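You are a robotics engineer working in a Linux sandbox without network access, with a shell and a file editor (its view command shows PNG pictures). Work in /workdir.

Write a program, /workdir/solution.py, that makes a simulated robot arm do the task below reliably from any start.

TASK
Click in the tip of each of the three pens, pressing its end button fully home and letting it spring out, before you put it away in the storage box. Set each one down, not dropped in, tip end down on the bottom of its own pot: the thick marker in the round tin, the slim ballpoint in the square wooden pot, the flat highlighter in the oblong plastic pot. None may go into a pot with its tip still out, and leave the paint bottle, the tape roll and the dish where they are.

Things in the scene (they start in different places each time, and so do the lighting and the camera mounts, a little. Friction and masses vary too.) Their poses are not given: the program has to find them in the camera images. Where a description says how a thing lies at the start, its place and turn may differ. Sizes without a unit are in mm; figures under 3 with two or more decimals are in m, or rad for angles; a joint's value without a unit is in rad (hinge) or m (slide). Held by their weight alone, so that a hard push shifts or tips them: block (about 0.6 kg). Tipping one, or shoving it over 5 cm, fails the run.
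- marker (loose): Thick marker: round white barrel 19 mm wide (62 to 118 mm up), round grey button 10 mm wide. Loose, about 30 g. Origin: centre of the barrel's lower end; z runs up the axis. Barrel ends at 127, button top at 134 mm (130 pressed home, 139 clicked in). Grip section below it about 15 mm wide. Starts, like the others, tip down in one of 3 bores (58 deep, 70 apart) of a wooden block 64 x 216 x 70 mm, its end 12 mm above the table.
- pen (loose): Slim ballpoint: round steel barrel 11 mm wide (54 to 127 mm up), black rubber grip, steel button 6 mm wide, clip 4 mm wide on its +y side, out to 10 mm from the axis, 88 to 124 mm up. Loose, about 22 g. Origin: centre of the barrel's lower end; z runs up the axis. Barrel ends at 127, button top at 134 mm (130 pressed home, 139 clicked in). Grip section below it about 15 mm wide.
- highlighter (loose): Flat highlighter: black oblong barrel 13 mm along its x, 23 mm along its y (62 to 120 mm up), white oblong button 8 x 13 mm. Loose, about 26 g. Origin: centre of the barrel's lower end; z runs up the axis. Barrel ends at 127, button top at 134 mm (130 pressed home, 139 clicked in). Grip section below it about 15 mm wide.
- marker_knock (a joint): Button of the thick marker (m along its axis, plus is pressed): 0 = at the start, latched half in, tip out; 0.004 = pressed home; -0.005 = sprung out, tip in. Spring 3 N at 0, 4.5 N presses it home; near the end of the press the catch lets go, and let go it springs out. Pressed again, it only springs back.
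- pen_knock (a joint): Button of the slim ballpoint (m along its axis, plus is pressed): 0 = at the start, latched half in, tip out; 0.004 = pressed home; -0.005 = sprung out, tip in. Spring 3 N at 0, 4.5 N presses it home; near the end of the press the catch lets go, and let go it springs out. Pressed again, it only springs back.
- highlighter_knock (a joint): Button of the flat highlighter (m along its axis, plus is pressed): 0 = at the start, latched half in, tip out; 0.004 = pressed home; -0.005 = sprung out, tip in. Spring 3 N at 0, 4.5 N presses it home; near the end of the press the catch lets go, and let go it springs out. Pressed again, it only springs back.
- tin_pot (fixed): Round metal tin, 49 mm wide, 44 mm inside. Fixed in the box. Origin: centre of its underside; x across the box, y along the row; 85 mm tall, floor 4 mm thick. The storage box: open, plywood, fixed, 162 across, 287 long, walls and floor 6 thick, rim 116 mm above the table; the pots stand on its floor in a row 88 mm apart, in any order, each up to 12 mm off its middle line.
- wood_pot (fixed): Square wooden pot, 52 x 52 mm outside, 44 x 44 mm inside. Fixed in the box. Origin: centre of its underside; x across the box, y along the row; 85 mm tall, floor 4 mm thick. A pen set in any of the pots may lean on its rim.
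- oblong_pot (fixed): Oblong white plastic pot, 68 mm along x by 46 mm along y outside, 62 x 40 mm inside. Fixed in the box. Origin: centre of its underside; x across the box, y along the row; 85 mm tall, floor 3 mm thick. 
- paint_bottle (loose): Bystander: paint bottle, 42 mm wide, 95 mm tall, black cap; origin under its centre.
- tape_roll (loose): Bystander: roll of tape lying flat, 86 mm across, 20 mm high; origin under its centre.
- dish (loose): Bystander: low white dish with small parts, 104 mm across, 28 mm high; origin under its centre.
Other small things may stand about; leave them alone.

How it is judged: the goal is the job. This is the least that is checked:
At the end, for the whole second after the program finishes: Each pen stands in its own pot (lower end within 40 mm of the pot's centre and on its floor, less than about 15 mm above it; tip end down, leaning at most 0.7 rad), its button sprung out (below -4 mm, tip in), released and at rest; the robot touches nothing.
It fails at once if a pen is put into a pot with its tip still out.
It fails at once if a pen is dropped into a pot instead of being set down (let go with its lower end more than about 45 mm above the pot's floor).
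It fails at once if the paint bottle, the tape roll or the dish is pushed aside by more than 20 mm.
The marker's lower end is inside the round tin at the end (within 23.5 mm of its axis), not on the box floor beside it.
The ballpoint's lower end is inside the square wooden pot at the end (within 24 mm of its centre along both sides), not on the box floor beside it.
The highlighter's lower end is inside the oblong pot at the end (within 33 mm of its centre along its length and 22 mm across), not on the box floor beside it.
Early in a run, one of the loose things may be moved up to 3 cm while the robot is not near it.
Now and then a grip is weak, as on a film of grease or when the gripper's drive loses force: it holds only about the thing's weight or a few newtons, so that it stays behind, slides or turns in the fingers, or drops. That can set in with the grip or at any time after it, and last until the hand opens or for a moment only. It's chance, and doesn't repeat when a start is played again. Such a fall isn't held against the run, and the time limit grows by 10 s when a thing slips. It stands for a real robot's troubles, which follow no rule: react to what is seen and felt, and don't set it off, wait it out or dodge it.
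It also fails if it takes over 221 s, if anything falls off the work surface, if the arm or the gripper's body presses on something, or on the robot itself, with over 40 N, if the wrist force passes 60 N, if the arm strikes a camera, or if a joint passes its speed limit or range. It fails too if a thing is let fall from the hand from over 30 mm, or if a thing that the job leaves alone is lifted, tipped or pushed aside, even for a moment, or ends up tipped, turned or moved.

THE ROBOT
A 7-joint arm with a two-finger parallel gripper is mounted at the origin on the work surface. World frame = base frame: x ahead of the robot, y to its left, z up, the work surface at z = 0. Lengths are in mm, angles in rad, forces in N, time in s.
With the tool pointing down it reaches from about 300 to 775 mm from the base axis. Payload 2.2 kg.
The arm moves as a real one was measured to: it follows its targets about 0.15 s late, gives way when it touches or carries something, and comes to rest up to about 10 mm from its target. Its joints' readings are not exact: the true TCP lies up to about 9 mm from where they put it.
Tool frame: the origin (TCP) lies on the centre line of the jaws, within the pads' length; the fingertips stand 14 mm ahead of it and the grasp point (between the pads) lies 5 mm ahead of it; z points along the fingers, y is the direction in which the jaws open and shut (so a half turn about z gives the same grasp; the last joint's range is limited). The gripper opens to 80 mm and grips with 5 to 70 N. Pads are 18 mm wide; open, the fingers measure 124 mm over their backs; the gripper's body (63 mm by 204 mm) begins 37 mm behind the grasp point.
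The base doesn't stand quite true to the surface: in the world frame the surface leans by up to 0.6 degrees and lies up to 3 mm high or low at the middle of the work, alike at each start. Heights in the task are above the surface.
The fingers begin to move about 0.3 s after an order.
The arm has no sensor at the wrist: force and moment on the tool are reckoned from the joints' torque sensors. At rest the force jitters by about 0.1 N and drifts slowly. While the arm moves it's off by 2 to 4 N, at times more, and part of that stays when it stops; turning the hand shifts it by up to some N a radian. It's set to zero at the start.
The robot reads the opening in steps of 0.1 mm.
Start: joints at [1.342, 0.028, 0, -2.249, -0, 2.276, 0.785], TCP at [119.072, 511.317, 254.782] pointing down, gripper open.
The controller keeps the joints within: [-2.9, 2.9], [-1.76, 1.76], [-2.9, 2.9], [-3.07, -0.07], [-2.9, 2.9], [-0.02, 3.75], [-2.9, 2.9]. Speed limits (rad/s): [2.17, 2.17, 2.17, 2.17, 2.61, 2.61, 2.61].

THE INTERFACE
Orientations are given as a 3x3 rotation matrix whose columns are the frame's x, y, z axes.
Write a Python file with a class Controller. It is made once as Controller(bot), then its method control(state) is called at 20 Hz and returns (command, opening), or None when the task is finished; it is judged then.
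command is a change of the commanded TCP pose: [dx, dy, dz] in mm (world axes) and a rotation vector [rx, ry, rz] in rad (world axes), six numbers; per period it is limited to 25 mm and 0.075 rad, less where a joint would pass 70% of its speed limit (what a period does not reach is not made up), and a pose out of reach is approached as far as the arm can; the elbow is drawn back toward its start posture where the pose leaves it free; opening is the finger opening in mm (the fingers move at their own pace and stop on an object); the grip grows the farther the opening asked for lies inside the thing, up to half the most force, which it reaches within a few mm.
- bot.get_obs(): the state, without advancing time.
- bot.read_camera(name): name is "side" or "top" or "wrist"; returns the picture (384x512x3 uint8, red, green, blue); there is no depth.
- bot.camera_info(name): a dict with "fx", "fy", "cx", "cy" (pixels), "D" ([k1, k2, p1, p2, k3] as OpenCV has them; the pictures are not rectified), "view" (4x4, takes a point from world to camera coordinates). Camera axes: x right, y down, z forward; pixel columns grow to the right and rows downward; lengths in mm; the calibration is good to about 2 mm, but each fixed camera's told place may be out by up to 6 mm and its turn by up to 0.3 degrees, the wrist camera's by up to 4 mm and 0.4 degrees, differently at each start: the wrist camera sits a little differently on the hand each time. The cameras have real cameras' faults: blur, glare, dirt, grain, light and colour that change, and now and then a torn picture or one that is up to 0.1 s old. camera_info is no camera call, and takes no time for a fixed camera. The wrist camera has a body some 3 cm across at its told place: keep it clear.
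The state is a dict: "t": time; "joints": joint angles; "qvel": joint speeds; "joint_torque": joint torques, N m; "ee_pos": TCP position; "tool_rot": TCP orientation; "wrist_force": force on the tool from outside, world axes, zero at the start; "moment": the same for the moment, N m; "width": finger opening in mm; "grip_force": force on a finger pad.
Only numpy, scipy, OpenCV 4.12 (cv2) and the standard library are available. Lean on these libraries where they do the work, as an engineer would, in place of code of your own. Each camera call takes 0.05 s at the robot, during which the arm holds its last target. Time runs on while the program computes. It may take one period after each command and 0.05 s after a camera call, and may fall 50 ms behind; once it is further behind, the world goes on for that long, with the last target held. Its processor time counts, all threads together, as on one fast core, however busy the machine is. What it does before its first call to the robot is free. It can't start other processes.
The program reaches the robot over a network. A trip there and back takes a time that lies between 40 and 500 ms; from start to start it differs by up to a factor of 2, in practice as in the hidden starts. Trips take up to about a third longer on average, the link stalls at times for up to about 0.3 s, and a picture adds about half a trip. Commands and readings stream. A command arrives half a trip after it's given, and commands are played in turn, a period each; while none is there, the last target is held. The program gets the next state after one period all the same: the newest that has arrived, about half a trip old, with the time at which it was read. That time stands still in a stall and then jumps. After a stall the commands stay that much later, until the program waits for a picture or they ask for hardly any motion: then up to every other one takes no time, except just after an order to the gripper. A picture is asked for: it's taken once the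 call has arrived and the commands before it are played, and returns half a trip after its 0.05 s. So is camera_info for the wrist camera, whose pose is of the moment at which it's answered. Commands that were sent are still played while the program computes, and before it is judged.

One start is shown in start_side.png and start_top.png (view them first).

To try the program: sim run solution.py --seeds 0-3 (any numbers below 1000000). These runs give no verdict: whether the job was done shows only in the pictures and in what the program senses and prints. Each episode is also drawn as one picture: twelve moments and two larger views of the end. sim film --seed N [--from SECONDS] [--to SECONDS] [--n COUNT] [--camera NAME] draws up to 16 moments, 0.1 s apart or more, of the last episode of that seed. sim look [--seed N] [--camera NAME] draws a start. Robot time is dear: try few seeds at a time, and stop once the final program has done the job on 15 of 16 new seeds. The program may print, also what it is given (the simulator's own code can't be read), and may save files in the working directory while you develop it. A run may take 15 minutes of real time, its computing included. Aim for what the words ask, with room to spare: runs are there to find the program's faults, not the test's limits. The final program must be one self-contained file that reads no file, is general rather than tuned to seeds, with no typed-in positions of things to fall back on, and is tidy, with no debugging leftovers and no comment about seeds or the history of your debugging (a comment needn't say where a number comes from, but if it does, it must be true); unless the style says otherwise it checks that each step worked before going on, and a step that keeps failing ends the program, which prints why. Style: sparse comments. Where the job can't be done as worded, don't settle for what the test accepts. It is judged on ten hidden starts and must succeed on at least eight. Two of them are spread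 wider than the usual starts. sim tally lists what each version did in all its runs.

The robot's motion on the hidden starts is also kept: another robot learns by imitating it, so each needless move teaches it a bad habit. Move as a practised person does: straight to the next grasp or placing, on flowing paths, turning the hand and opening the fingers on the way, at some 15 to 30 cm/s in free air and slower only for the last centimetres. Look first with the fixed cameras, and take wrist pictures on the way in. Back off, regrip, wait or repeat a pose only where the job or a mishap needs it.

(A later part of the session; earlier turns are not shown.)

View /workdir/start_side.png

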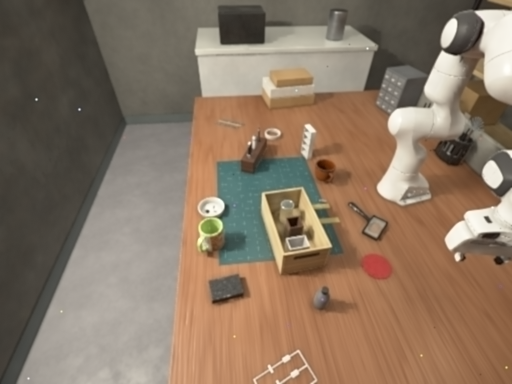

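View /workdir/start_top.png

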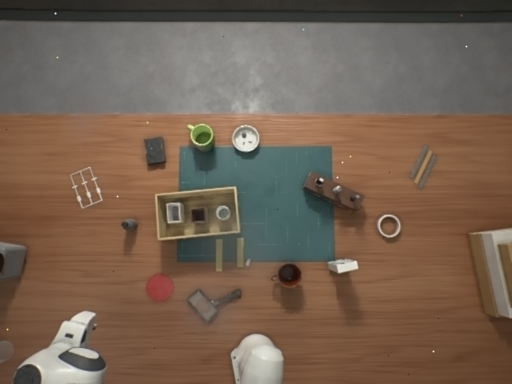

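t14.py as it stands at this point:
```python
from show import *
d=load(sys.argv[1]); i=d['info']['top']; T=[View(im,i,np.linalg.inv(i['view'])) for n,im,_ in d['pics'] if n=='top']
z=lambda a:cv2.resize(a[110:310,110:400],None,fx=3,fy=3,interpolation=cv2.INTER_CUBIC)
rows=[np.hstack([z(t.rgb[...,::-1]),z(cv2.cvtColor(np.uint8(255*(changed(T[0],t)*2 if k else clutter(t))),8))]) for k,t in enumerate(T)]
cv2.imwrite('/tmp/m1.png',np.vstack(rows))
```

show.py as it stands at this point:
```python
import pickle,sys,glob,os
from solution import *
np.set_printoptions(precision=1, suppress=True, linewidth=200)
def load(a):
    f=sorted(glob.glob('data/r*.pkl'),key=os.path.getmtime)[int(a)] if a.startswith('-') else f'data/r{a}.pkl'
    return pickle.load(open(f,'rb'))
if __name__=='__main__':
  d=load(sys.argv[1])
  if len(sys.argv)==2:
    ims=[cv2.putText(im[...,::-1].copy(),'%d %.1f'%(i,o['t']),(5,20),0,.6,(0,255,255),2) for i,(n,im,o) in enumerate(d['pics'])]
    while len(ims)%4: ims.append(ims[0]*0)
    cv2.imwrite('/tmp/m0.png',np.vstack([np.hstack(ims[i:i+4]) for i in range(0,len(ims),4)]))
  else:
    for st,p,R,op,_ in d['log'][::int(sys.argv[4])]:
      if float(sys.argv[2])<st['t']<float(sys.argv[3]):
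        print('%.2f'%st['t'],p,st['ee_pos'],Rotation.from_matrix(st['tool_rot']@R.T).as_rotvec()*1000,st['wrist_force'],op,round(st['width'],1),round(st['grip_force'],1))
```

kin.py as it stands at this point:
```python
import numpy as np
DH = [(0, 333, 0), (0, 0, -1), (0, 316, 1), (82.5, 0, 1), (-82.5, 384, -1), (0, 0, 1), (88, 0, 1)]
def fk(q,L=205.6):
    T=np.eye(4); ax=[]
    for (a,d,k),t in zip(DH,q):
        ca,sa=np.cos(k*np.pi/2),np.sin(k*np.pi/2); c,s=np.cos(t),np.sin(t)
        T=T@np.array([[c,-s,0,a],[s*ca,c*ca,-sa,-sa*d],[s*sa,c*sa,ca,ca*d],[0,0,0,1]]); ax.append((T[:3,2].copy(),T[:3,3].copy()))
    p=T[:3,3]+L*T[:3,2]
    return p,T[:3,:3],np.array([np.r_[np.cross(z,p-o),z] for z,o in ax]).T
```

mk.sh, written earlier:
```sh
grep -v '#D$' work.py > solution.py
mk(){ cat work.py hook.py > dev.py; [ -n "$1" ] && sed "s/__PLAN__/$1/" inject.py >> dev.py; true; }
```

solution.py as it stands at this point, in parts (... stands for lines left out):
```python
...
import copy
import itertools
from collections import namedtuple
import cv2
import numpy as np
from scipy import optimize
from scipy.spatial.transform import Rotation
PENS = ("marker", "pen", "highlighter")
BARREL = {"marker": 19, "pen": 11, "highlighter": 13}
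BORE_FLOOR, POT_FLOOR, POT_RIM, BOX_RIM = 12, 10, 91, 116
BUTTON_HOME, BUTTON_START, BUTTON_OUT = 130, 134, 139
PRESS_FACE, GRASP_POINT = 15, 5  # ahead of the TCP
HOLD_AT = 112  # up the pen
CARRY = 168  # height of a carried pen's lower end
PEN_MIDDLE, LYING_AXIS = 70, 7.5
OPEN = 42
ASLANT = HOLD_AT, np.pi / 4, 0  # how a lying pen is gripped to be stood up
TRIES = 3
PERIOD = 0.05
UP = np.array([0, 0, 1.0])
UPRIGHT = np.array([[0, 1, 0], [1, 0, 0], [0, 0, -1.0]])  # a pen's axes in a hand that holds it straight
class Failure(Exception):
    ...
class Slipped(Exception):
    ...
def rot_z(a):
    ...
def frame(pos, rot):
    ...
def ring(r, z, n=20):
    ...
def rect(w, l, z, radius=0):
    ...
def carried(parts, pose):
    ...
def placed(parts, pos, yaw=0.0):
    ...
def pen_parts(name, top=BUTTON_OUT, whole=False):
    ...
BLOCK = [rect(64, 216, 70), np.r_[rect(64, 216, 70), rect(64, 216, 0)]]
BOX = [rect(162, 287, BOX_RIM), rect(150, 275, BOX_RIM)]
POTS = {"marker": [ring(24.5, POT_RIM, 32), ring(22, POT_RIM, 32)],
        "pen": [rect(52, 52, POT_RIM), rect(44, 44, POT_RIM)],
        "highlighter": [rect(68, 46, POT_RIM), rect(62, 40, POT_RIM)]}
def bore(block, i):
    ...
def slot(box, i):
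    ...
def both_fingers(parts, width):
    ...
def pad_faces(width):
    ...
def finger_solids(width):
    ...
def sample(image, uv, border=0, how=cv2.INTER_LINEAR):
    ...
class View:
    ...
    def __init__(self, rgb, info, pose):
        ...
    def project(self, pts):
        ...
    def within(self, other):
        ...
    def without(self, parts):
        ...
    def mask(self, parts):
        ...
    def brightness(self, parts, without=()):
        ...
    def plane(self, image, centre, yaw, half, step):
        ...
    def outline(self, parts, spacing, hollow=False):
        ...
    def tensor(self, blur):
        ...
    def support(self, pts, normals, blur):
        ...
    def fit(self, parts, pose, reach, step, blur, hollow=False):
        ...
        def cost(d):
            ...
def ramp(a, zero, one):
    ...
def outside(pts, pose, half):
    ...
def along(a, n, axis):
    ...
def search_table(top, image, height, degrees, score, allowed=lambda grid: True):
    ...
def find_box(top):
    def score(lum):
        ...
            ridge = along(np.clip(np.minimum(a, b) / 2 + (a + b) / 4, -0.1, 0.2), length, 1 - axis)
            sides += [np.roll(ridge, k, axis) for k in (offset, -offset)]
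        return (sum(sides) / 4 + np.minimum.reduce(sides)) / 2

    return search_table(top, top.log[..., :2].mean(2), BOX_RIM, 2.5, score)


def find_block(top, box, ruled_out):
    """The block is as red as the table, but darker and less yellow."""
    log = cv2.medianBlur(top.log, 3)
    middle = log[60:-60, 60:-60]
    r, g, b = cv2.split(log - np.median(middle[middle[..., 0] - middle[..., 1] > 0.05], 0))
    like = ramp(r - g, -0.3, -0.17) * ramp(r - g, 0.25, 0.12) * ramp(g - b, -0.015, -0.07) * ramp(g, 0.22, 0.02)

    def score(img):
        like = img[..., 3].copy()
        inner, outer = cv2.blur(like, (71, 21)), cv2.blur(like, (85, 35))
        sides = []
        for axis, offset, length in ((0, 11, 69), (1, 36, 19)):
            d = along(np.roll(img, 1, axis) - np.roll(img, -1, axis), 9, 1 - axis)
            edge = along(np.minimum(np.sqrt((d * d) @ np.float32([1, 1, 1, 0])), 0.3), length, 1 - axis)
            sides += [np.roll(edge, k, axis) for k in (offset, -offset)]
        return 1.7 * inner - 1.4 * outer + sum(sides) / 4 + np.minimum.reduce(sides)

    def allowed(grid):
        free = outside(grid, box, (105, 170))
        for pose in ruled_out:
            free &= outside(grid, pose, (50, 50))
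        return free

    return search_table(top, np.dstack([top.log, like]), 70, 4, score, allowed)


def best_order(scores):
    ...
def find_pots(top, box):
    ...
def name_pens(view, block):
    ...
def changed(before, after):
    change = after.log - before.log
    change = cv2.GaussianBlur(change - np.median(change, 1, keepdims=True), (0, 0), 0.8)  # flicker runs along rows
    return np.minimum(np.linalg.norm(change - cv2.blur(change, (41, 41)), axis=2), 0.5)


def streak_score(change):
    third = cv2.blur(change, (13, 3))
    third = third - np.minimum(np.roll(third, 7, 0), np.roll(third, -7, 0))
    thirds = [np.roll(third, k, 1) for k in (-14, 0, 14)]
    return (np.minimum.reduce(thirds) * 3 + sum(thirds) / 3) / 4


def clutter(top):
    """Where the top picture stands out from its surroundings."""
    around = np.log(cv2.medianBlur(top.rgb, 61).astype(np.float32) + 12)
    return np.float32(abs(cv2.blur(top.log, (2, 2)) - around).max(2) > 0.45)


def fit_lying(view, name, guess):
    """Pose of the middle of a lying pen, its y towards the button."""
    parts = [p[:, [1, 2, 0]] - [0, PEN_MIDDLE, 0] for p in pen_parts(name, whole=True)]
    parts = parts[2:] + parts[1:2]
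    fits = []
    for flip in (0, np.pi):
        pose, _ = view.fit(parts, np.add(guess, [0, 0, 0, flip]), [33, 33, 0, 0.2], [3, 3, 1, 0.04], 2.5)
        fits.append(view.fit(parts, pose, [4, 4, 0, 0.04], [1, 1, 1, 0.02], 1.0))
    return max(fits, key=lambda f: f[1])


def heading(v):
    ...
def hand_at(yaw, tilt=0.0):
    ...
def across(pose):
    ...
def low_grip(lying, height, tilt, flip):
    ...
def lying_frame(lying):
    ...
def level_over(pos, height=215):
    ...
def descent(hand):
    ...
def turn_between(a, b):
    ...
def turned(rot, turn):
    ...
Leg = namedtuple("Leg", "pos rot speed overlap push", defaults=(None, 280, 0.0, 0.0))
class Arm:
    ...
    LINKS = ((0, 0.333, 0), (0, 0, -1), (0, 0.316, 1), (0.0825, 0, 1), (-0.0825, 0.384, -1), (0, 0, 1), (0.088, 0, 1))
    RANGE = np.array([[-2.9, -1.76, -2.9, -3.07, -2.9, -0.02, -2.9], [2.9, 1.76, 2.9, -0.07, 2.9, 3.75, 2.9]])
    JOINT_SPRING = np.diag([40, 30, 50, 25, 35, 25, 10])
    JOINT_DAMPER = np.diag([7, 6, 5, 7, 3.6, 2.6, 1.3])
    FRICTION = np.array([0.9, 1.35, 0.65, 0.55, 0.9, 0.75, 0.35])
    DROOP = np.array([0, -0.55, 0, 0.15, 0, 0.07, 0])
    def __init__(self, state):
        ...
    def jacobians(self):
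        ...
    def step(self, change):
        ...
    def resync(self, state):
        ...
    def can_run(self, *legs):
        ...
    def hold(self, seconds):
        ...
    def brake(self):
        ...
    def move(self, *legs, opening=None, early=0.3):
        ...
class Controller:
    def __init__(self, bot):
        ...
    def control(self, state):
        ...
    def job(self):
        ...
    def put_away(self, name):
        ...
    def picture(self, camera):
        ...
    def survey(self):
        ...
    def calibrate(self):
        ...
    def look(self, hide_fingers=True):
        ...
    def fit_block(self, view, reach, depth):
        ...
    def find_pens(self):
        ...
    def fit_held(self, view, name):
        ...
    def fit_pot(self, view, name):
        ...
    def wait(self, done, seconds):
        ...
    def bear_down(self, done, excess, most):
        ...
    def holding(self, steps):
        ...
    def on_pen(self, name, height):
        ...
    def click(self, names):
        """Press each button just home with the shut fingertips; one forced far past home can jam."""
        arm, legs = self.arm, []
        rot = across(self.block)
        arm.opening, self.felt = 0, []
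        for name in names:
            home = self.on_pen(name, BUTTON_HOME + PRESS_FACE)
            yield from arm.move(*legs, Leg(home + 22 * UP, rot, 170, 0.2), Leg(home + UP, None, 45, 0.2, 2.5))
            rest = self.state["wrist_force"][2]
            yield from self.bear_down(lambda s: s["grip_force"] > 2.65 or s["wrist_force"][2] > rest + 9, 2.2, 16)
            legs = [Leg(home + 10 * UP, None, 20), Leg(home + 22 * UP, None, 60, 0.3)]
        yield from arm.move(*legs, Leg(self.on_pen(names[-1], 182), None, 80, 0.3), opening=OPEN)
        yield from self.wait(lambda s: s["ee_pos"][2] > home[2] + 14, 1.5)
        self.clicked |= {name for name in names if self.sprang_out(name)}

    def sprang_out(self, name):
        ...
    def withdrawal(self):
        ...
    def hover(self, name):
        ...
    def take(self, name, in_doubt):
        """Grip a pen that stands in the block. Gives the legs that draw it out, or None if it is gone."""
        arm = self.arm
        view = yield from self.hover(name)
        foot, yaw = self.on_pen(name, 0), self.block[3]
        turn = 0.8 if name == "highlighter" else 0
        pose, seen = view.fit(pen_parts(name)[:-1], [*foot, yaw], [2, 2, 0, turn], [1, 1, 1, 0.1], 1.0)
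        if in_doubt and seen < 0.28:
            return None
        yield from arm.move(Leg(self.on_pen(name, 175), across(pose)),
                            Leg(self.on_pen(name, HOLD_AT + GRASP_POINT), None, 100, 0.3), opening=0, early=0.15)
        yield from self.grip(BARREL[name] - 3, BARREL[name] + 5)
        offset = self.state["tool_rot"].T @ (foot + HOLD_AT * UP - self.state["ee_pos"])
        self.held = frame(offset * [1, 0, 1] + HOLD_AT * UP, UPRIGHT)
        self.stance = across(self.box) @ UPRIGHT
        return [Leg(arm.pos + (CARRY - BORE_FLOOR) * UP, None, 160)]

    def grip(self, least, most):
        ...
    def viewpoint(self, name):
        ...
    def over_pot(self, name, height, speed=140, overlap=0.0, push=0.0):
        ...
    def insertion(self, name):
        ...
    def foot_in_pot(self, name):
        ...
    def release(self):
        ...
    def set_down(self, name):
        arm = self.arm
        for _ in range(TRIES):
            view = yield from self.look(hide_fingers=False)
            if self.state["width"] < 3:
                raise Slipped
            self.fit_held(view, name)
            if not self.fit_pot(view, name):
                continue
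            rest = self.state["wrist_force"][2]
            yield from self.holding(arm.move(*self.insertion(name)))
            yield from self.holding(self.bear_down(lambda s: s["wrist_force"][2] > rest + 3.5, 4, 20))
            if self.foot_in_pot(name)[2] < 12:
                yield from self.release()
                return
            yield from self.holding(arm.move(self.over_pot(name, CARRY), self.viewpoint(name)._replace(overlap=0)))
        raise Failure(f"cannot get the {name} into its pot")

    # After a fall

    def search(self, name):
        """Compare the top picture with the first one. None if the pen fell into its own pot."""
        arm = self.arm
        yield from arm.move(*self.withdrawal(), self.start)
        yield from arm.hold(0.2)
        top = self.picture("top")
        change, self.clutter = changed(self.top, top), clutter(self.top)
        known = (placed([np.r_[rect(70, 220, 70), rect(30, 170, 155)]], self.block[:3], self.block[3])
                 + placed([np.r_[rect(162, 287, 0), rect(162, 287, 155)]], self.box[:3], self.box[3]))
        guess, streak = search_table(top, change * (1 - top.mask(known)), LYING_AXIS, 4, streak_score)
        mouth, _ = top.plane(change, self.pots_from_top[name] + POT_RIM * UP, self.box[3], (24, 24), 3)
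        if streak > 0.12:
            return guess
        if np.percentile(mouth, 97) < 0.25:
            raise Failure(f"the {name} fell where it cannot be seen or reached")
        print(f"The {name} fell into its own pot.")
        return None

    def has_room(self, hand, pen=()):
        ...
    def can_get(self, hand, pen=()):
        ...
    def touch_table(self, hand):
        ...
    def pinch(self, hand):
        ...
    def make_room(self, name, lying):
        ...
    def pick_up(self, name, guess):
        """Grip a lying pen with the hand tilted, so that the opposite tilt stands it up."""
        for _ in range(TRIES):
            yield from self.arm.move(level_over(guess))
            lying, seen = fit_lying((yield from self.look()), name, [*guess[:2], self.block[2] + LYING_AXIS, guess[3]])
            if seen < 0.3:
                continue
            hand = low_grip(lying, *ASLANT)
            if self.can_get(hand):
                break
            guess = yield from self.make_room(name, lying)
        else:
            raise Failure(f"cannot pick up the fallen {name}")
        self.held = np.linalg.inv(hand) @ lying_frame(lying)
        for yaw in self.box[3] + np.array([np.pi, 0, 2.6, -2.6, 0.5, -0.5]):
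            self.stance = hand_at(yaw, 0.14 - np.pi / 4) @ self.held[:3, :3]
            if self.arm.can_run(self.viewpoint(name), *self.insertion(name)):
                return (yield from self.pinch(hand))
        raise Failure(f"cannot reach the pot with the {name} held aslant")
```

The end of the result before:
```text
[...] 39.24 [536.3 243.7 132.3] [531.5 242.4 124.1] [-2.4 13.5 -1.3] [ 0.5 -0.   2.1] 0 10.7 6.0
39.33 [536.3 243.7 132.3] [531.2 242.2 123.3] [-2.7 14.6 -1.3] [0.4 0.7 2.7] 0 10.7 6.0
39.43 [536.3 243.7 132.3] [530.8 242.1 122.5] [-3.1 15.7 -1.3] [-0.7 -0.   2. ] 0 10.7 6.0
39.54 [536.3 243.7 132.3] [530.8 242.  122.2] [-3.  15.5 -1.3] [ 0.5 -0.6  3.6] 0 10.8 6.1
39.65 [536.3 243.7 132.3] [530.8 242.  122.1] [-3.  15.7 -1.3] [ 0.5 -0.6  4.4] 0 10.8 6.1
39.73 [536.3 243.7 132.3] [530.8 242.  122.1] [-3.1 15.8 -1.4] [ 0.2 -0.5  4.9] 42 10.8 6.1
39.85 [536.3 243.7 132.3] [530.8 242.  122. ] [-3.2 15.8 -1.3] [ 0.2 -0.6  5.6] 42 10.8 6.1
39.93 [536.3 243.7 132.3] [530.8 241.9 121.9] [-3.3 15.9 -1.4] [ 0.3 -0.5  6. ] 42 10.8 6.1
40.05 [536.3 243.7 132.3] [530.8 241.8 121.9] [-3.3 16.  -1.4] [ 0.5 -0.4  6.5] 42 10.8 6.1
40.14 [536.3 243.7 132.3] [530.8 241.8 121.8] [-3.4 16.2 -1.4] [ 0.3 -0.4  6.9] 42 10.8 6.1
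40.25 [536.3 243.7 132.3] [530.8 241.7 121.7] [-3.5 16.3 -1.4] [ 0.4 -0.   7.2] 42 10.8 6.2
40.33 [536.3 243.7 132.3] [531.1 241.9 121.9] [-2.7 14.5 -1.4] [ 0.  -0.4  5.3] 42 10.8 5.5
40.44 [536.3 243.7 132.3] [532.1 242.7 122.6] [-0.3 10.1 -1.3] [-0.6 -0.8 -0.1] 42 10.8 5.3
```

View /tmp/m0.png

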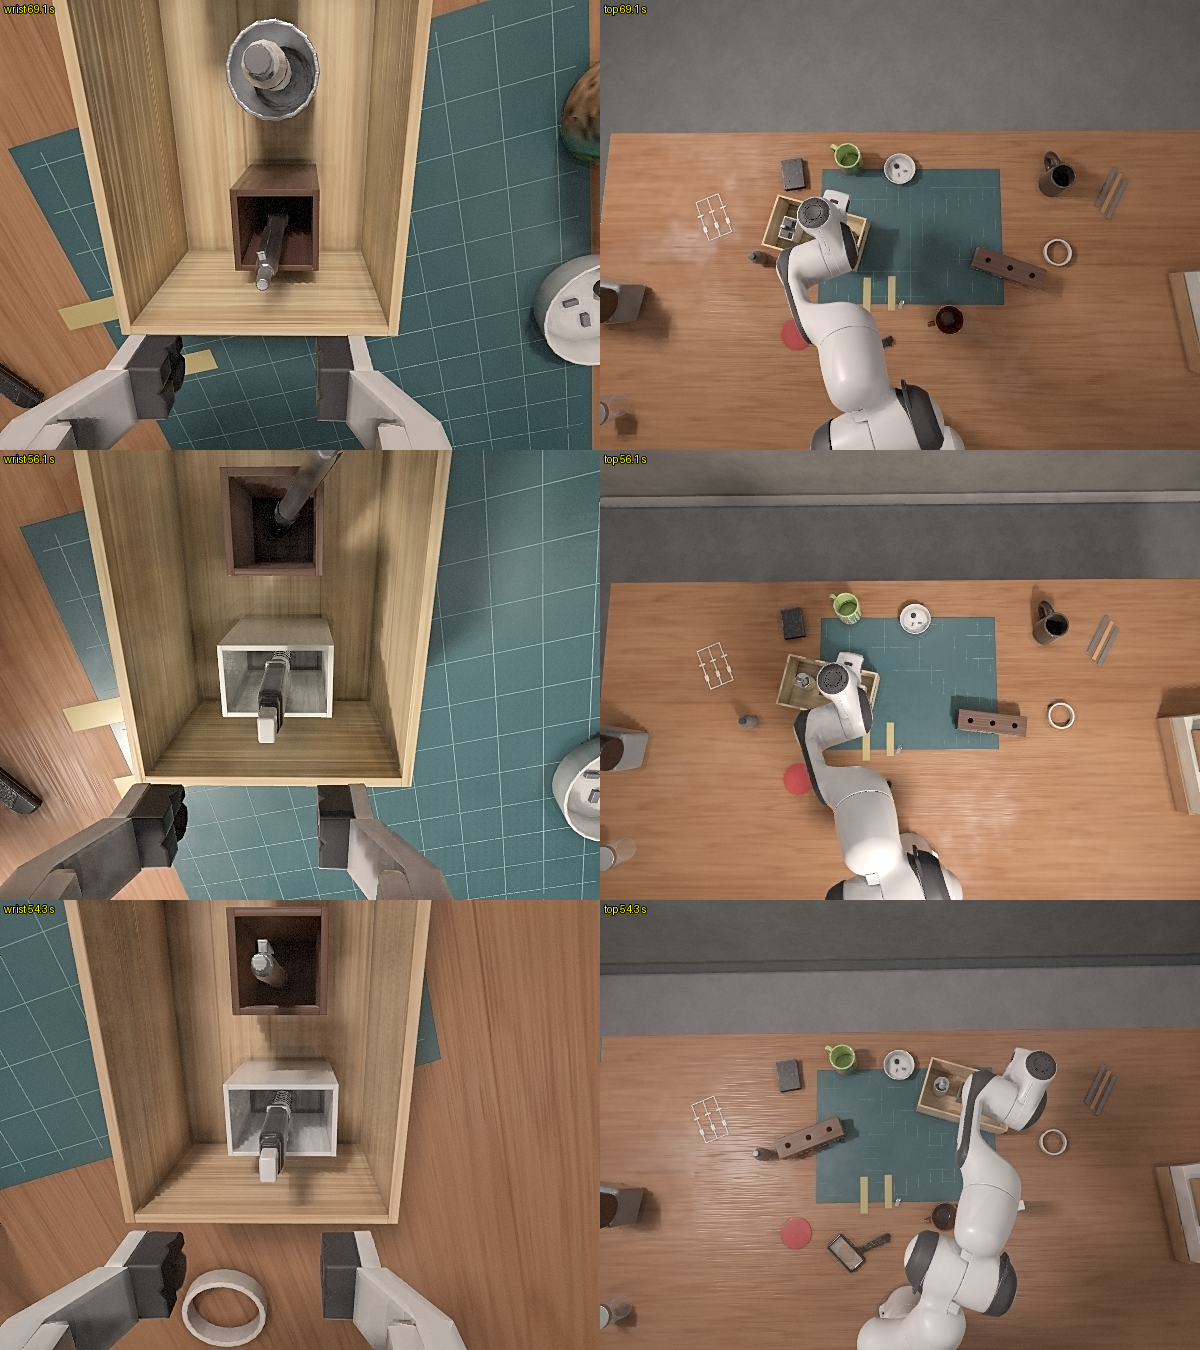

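```bash
cd /workdir; python3 - <<'E'
s=open('work.py').read()
def rep(a,b):
    global s
    assert s.count(a)==1,a
    s=s.replace(a,b)
rep('''            rest = self.state["wrist_force"][2]
            yield from self.bear_down(lambda s: s["grip_force"] > 2.65 or s["wrist_force"][2] > rest + 9, 2.2, 16)
''','''            rest, settled = self.state["wrist_force"][2], self.state["t"] + self.lag + 0.1
            yield from self.bear_down(
                lambda s: s["t"] > settled and (s["grip_force"] > 2.7 or s["wrist_force"][2] > rest + 9), 2.0, 16)
''')
rep("Leg(home + 22 * UP, rot, 170, 0.2), Leg(home + UP, None, 45, 0.2, 2.5)","Leg(home + 22 * UP, rot, 160, 0.2), Leg(home + UP, None, 40, 0.15, 2.5)")
rep('''self.bear_down(lambda s: s["wrist_force"][2] > rest + 3.5, 4, 20))''','''self.bear_down(
                lambda s: s["wrist_force"][2] > rest + 3.5 or self.foot_in_pot(name)[2] < -5, 3.5, 16))''')
open('work.py','w').write(s)
E
. ./mk.sh; mk "{1:('away',60),2:('away',60),3:('away',60)}"; sim run dev.py --seeds 25,29 | grep -v "^ *look\|  block\|  pen \|  grip"
```

```text
seed 25: ran (38.13 s, 1.08 s of it while the program computed)
  peaks (forces smoothed over 0.04 s; joint_speed as a share of its limit): {'wrist_N': 7.09, 'joint_speed': 0.4}
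  printed:
    data/r102308223.pkl
    survey [628.74 161.87   0.     0.17] 0.14 ['pen', 'marker', 'highlighter'] 0.62
    calibrate [-2.88 -2.88 -2.23  0.  ] 0.61 lag 0.78
    ('pen', 'marker', 'highlighter') 0.58
      click pen [-2.46  2.91 -5.07] max 3.5 1.8:1.7 3.6:1.5 5.2:1.3 7.0:1.1 10.2:0.0 12.5:0.0
      click marker [-2.31  2.72 -4.39] max 3.5 1.9:1.7 3.5:1.5 5.8:1.2 9.7:0.0 12.1:0.0
      click highlighter [-1.46  3.3  -3.77] max 4.6 2.1:1.6 3.7:1.5 6.1:1.2 8.2:1.0 10.4:0.0 12.7:0.0
    INJECT ('away', 60) [ 588.86 -186.81  286.76]
    The highlighter slipped.
      at 28.4833 [597.12  20.41 287.21] 2.3040000000000003 0.0
      search [557.69   4.74   0.     1.22] 0.36 0.056332912
      lying [(array([546.26,   1.73,  10.93,   1.24]), np.float64(0.3905773588332297)), (array([567.2 ,   1.43,  10.93,   4.4 ]), np.float64(0.32137514718202087))]
      make room None None
    Stopped: the highlighter lies where the hand cannot get at it
seed 29: ran (29.71 s, 1.04 s of it while the program computed)
  peaks (forces smoothed over 0.04 s; joint_speed as a share of its limit): {'wrist_N': 6.98, 'joint_speed': 0.39}
  printed:
    data/r104362430.pkl
    survey [538.   149.24   0.    -0.09] 0.15 ['marker', 'pen', 'highlighter'] 0.67
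    calibrate [-2.93  0.01 -3.67  0.  ] 0.6 lag 0.72
    ('highlighter', 'pen', 'marker') 0.45
      click highlighter [-0.05  1.25 -0.08] max 2.9 1.4:1.7 1.9:1.7 3.1:1.5 5.5:1.3 7.0:1.1 8.7:1.0 10.2:0.0 12.0:0.0
      click pen [-0.51  1.46  0.42] max 3.5 1.1:1.8 2.3:1.6 4.9:1.4 5.2:1.3 7.0:1.1 9.6:0.1 12.4:0.0
      click marker [0.49 2.43 1.25] max 4.2 1.9:1.7 3.4:1.5 5.9:1.3 7.5:1.1 9.9:0.0 12.0:0.0
    INJECT ('away', 60) [ 505.85 -152.32  283.58]
    The marker slipped.
      at 24.05 [531.92  62.66 283.96] 0.432 0.0
      search [527.82  -2.16   0.     1.5 ] 0.11 0.0233705
    Stopped: the marker fell where it cannot be seen or reached
seed 25 drawn, picture: /workdir/pics/film_19_25.png
seed 29 drawn, picture: /workdir/pics/film_19_29.png
2 run
```

```bash
cd /workdir; python3 t14.py 102308223; cp /tmp/m1.png /tmp/a.png; python3 t14.py 104362430; python3 -c "
import cv2,numpy as np,pickle
d=pickle.load(open('data/r102308223.pkl','rb'))
a=cv2.imread('/tmp/a.png')[600:];b=cv2.imread('/tmp/m1.png')[600:]
w=cv2.resize(d['pics'][-1][1][...,::-1],(800,600))
cv2.imwrite('/tmp/m0.png',np.vstack([a,b,np.hstack([w,np.zeros((600,940,3),np.uint8)])]))"
```

View /tmp/m0.png

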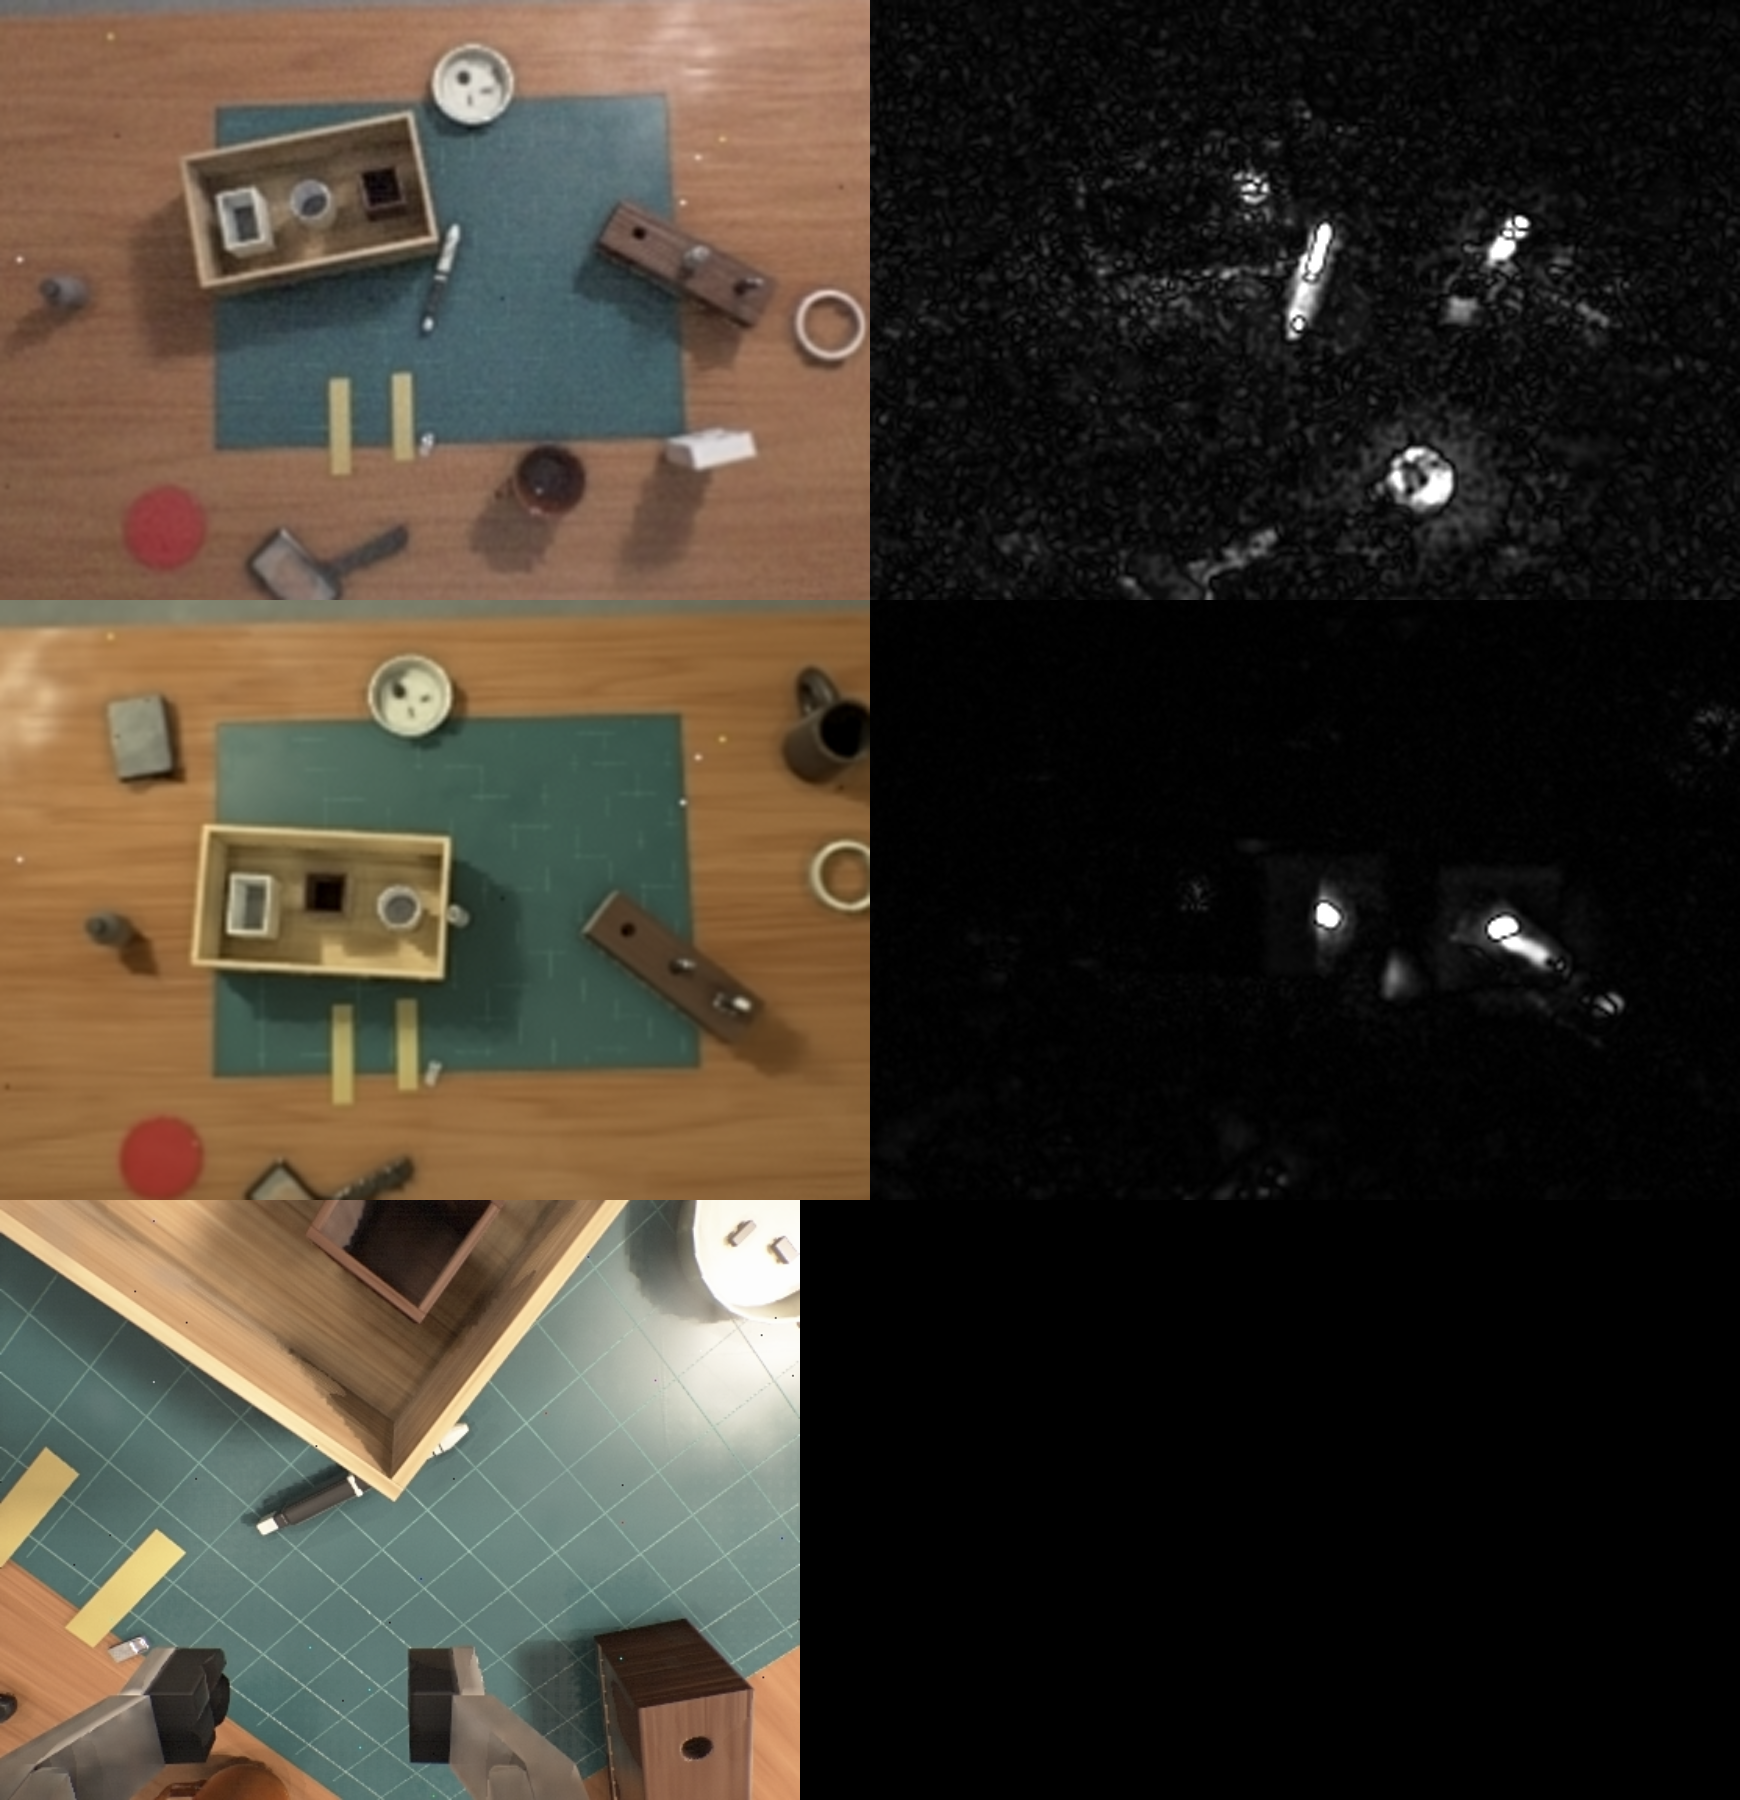

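```bash
cd /workdir; python3 - <<'E'
s=open('work.py').read()
def rep(a,b):
    global s
    assert s.count(a)==1,a
    s=s.replace(a,b)
def between(a,b,new):
    global s
    i=s.index(a); j=s.index(b,i); s=s[:i]+new+s[j:]
between("def find_block","    def score(img)",'''def against_table(top):
    """Redness, yellowness and lightness relative to the table's wood."""
    log = cv2.medianBlur(top.log, 3)
    middle = log[60:-60, 60:-60]
    r, g, b = cv2.split(log - np.median(middle[middle[..., 0] - middle[..., 1] > 0.05], 0))
    return r - g, g - b, g


def find_block(top, box, ruled_out):
    red, yellow, light = against_table(top)
    like = ramp(red, -0.3, -0.17) * ramp(red, 0.25, 0.12) * ramp(yellow, -0.015, -0.07) * ramp(light, 0.22, 0.02)

''')
between("def clutter","def fit_lying",'''def clutter(top):
    """What stands out from its surroundings and is not wood, mat or masking tape."""
    red, yellow, light = against_table(top)
    flat = ((abs(red) < 0.13) & (abs(yellow) < 0.12) & (light > -0.8) | (red < -0.42) & (yellow < -0.12)
            | (abs(red + 0.2) < 0.18) & (yellow > -0.08) & (light > 0))
    around = np.log(cv2.medianBlur(top.rgb, 61).astype(np.float32) + 12)
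    found = np.float32(~flat & (abs(cv2.blur(top.log, (2, 2)) - around).max(2) > 0.4))
    return cv2.morphologyEx(found, cv2.MORPH_OPEN, np.ones((2, 2)))


''')
rep("    change = after.log - before.log\n","    change = np.log((after.rgb + np.float32(35)) / (before.rgb + np.float32(35)))\n")
rep('''            yield from self.arm.move(level_over(guess))
            lying, seen = fit_lying((yield from self.look()), name, [*guess[:2], self.block[2] + LYING_AXIS, guess[3]])
''','''            away = (guess - self.box)[:2]
            yield from self.arm.move(level_over(guess[:2] + 50 * away / np.linalg.norm(away)))
            view = (yield from self.look()).without(self.furniture())
            lying, seen = fit_lying(view, name, [*guess[:2], self.block[2] + LYING_AXIS, guess[3]])
''')
between("        known = (placed","        mouth, _","""        guess, streak = search_table(top, change * (1 - top.mask(self.furniture())), LYING_AXIS, 4, streak_score)
""")
rep('''    def search(self, name):''','''    def furniture(self):
        block = np.r_[rect(64, 216, 0), rect(70, 220, 70), rect(30, 170, 155)]
        box = np.r_[rect(162, 287, 0), rect(162, 287, 130)]
        return placed([block], self.block[:3], self.block[3]) + placed([box], self.box[:3], self.box[3])

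    def search(self, name):''')
rep('''        arm = self.arm
        yield from arm.move(*self.withdrawal(), self.start)''','''        arm = self.arm
        over_pot = np.linalg.norm((arm.pos - self.pots[name])[:2]) < 100
        yield from arm.move(*self.withdrawal(), self.start)''')
rep("if np.percentile(mouth, 97) < 0.25:","if not over_pot or np.percentile(mouth, 97) < 0.2:")
rep("streak > 0.12","streak > 0.1")
open('work.py','w').write(s)
E
. ./mk.sh; cat > t17.py <<'E'
from show import *
import work as W,time
from kin import fk
np.set_printoptions(precision=2)
ims=[]
for r,name in (('102308223','highlighter'),('104362430','marker'),('106880109','pen'),('102523682','highlighter')):
    d=load(r); c=W.Controller.__new__(W.Controller); c.lens=d['info']['wrist']; c.mount=d['mount']; i=d['info']['top']
    T=[View(im,i,np.linalg.inv(i['view'])) for n,im,_ in d['pics'] if n=='top']; c.top=T[0]
    c.box,_=find_box(c.top); c.block,_=find_block(c.top,c.box,[]); c.pots,_=find_pots(c.top,c.box); c.standing={'pen':0}; c.clutter=clutter(T[-1]); ch=changed(T[0],T[-1])
    g=search_table(T[-1],ch*(1-T[-1].mask(c.furniture())),7,4,streak_score); print(r,g,{n:np.percentile(T[-1].plane(ch,p+91*UP,c.box[3],(24,24),3)[0],97).round(2) for n,p in c.pots.items()})
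    o=T[-1].rgb[...,::-1].copy(); o[c.clutter>0]=(255,0,255); ims.append(cv2.resize(o[110:310,110:400],None,fx=3,fy=3))
    if r=='102308223':
        _,im,s=d['pics'][-1]; hand=frame(s['ee_pos'],s['tool_rot']); v=View(im,c.lens,hand@c.mount).without(c.furniture()); c.arm=Arm(s)
        ly,_=W.fit_lying(v,name,[*g[0][:2],10,g[0][3]]); t=time.process_time()
        try: next(c.make_room(name,ly))
        except Exception as e: print(e)
        print(time.process_time()-t)
cv2.imwrite('/tmp/m0.png',np.vstack([np.hstack(ims[:2]),np.hstack(ims[2:])]))
E
python3 t17.py
```

View /tmp/m0.png

```text
102308223 (array([554.87,   5.76,   0.  ,   1.22]), 0.3270694613456726) {'pen': np.float32(0.21), 'marker': np.float32(0.04), 'highlighter': np.float32(0.04)}
  lying [(array([546.02,   1.61,  10.  ,   1.25]), np.float64(0.49041525854114876)), (array([550.94,   5.15,  10.  ,   4.36]), np.float64(0.5774714483830079))]
  make room None None
the highlighter lies where the hand cannot get at it
0.009784006999999928
104362430 (array([527.82,  -2.16,   0.  ,   1.5 ]), 0.08441411703824997) {'marker': np.float32(0.02), 'pen': np.float32(0.03), 'highlighter': np.float32(0.0)}
106880109 (array([ 407.63, -242.67,    0.  ,    0.17]), 0.03336288034915924) {'marker': np.float32(0.02), 'pen': np.float32(0.4), 'highlighter': np.float32(0.5)}
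102523682 (array([ 420.93, -273.44,    0.  ,    0.1 ]), 0.027170568704605103) {'marker': np.float32(0.02), 'pen': np.float32(0.13), 'highlighter': np.float32(0.5)}
```

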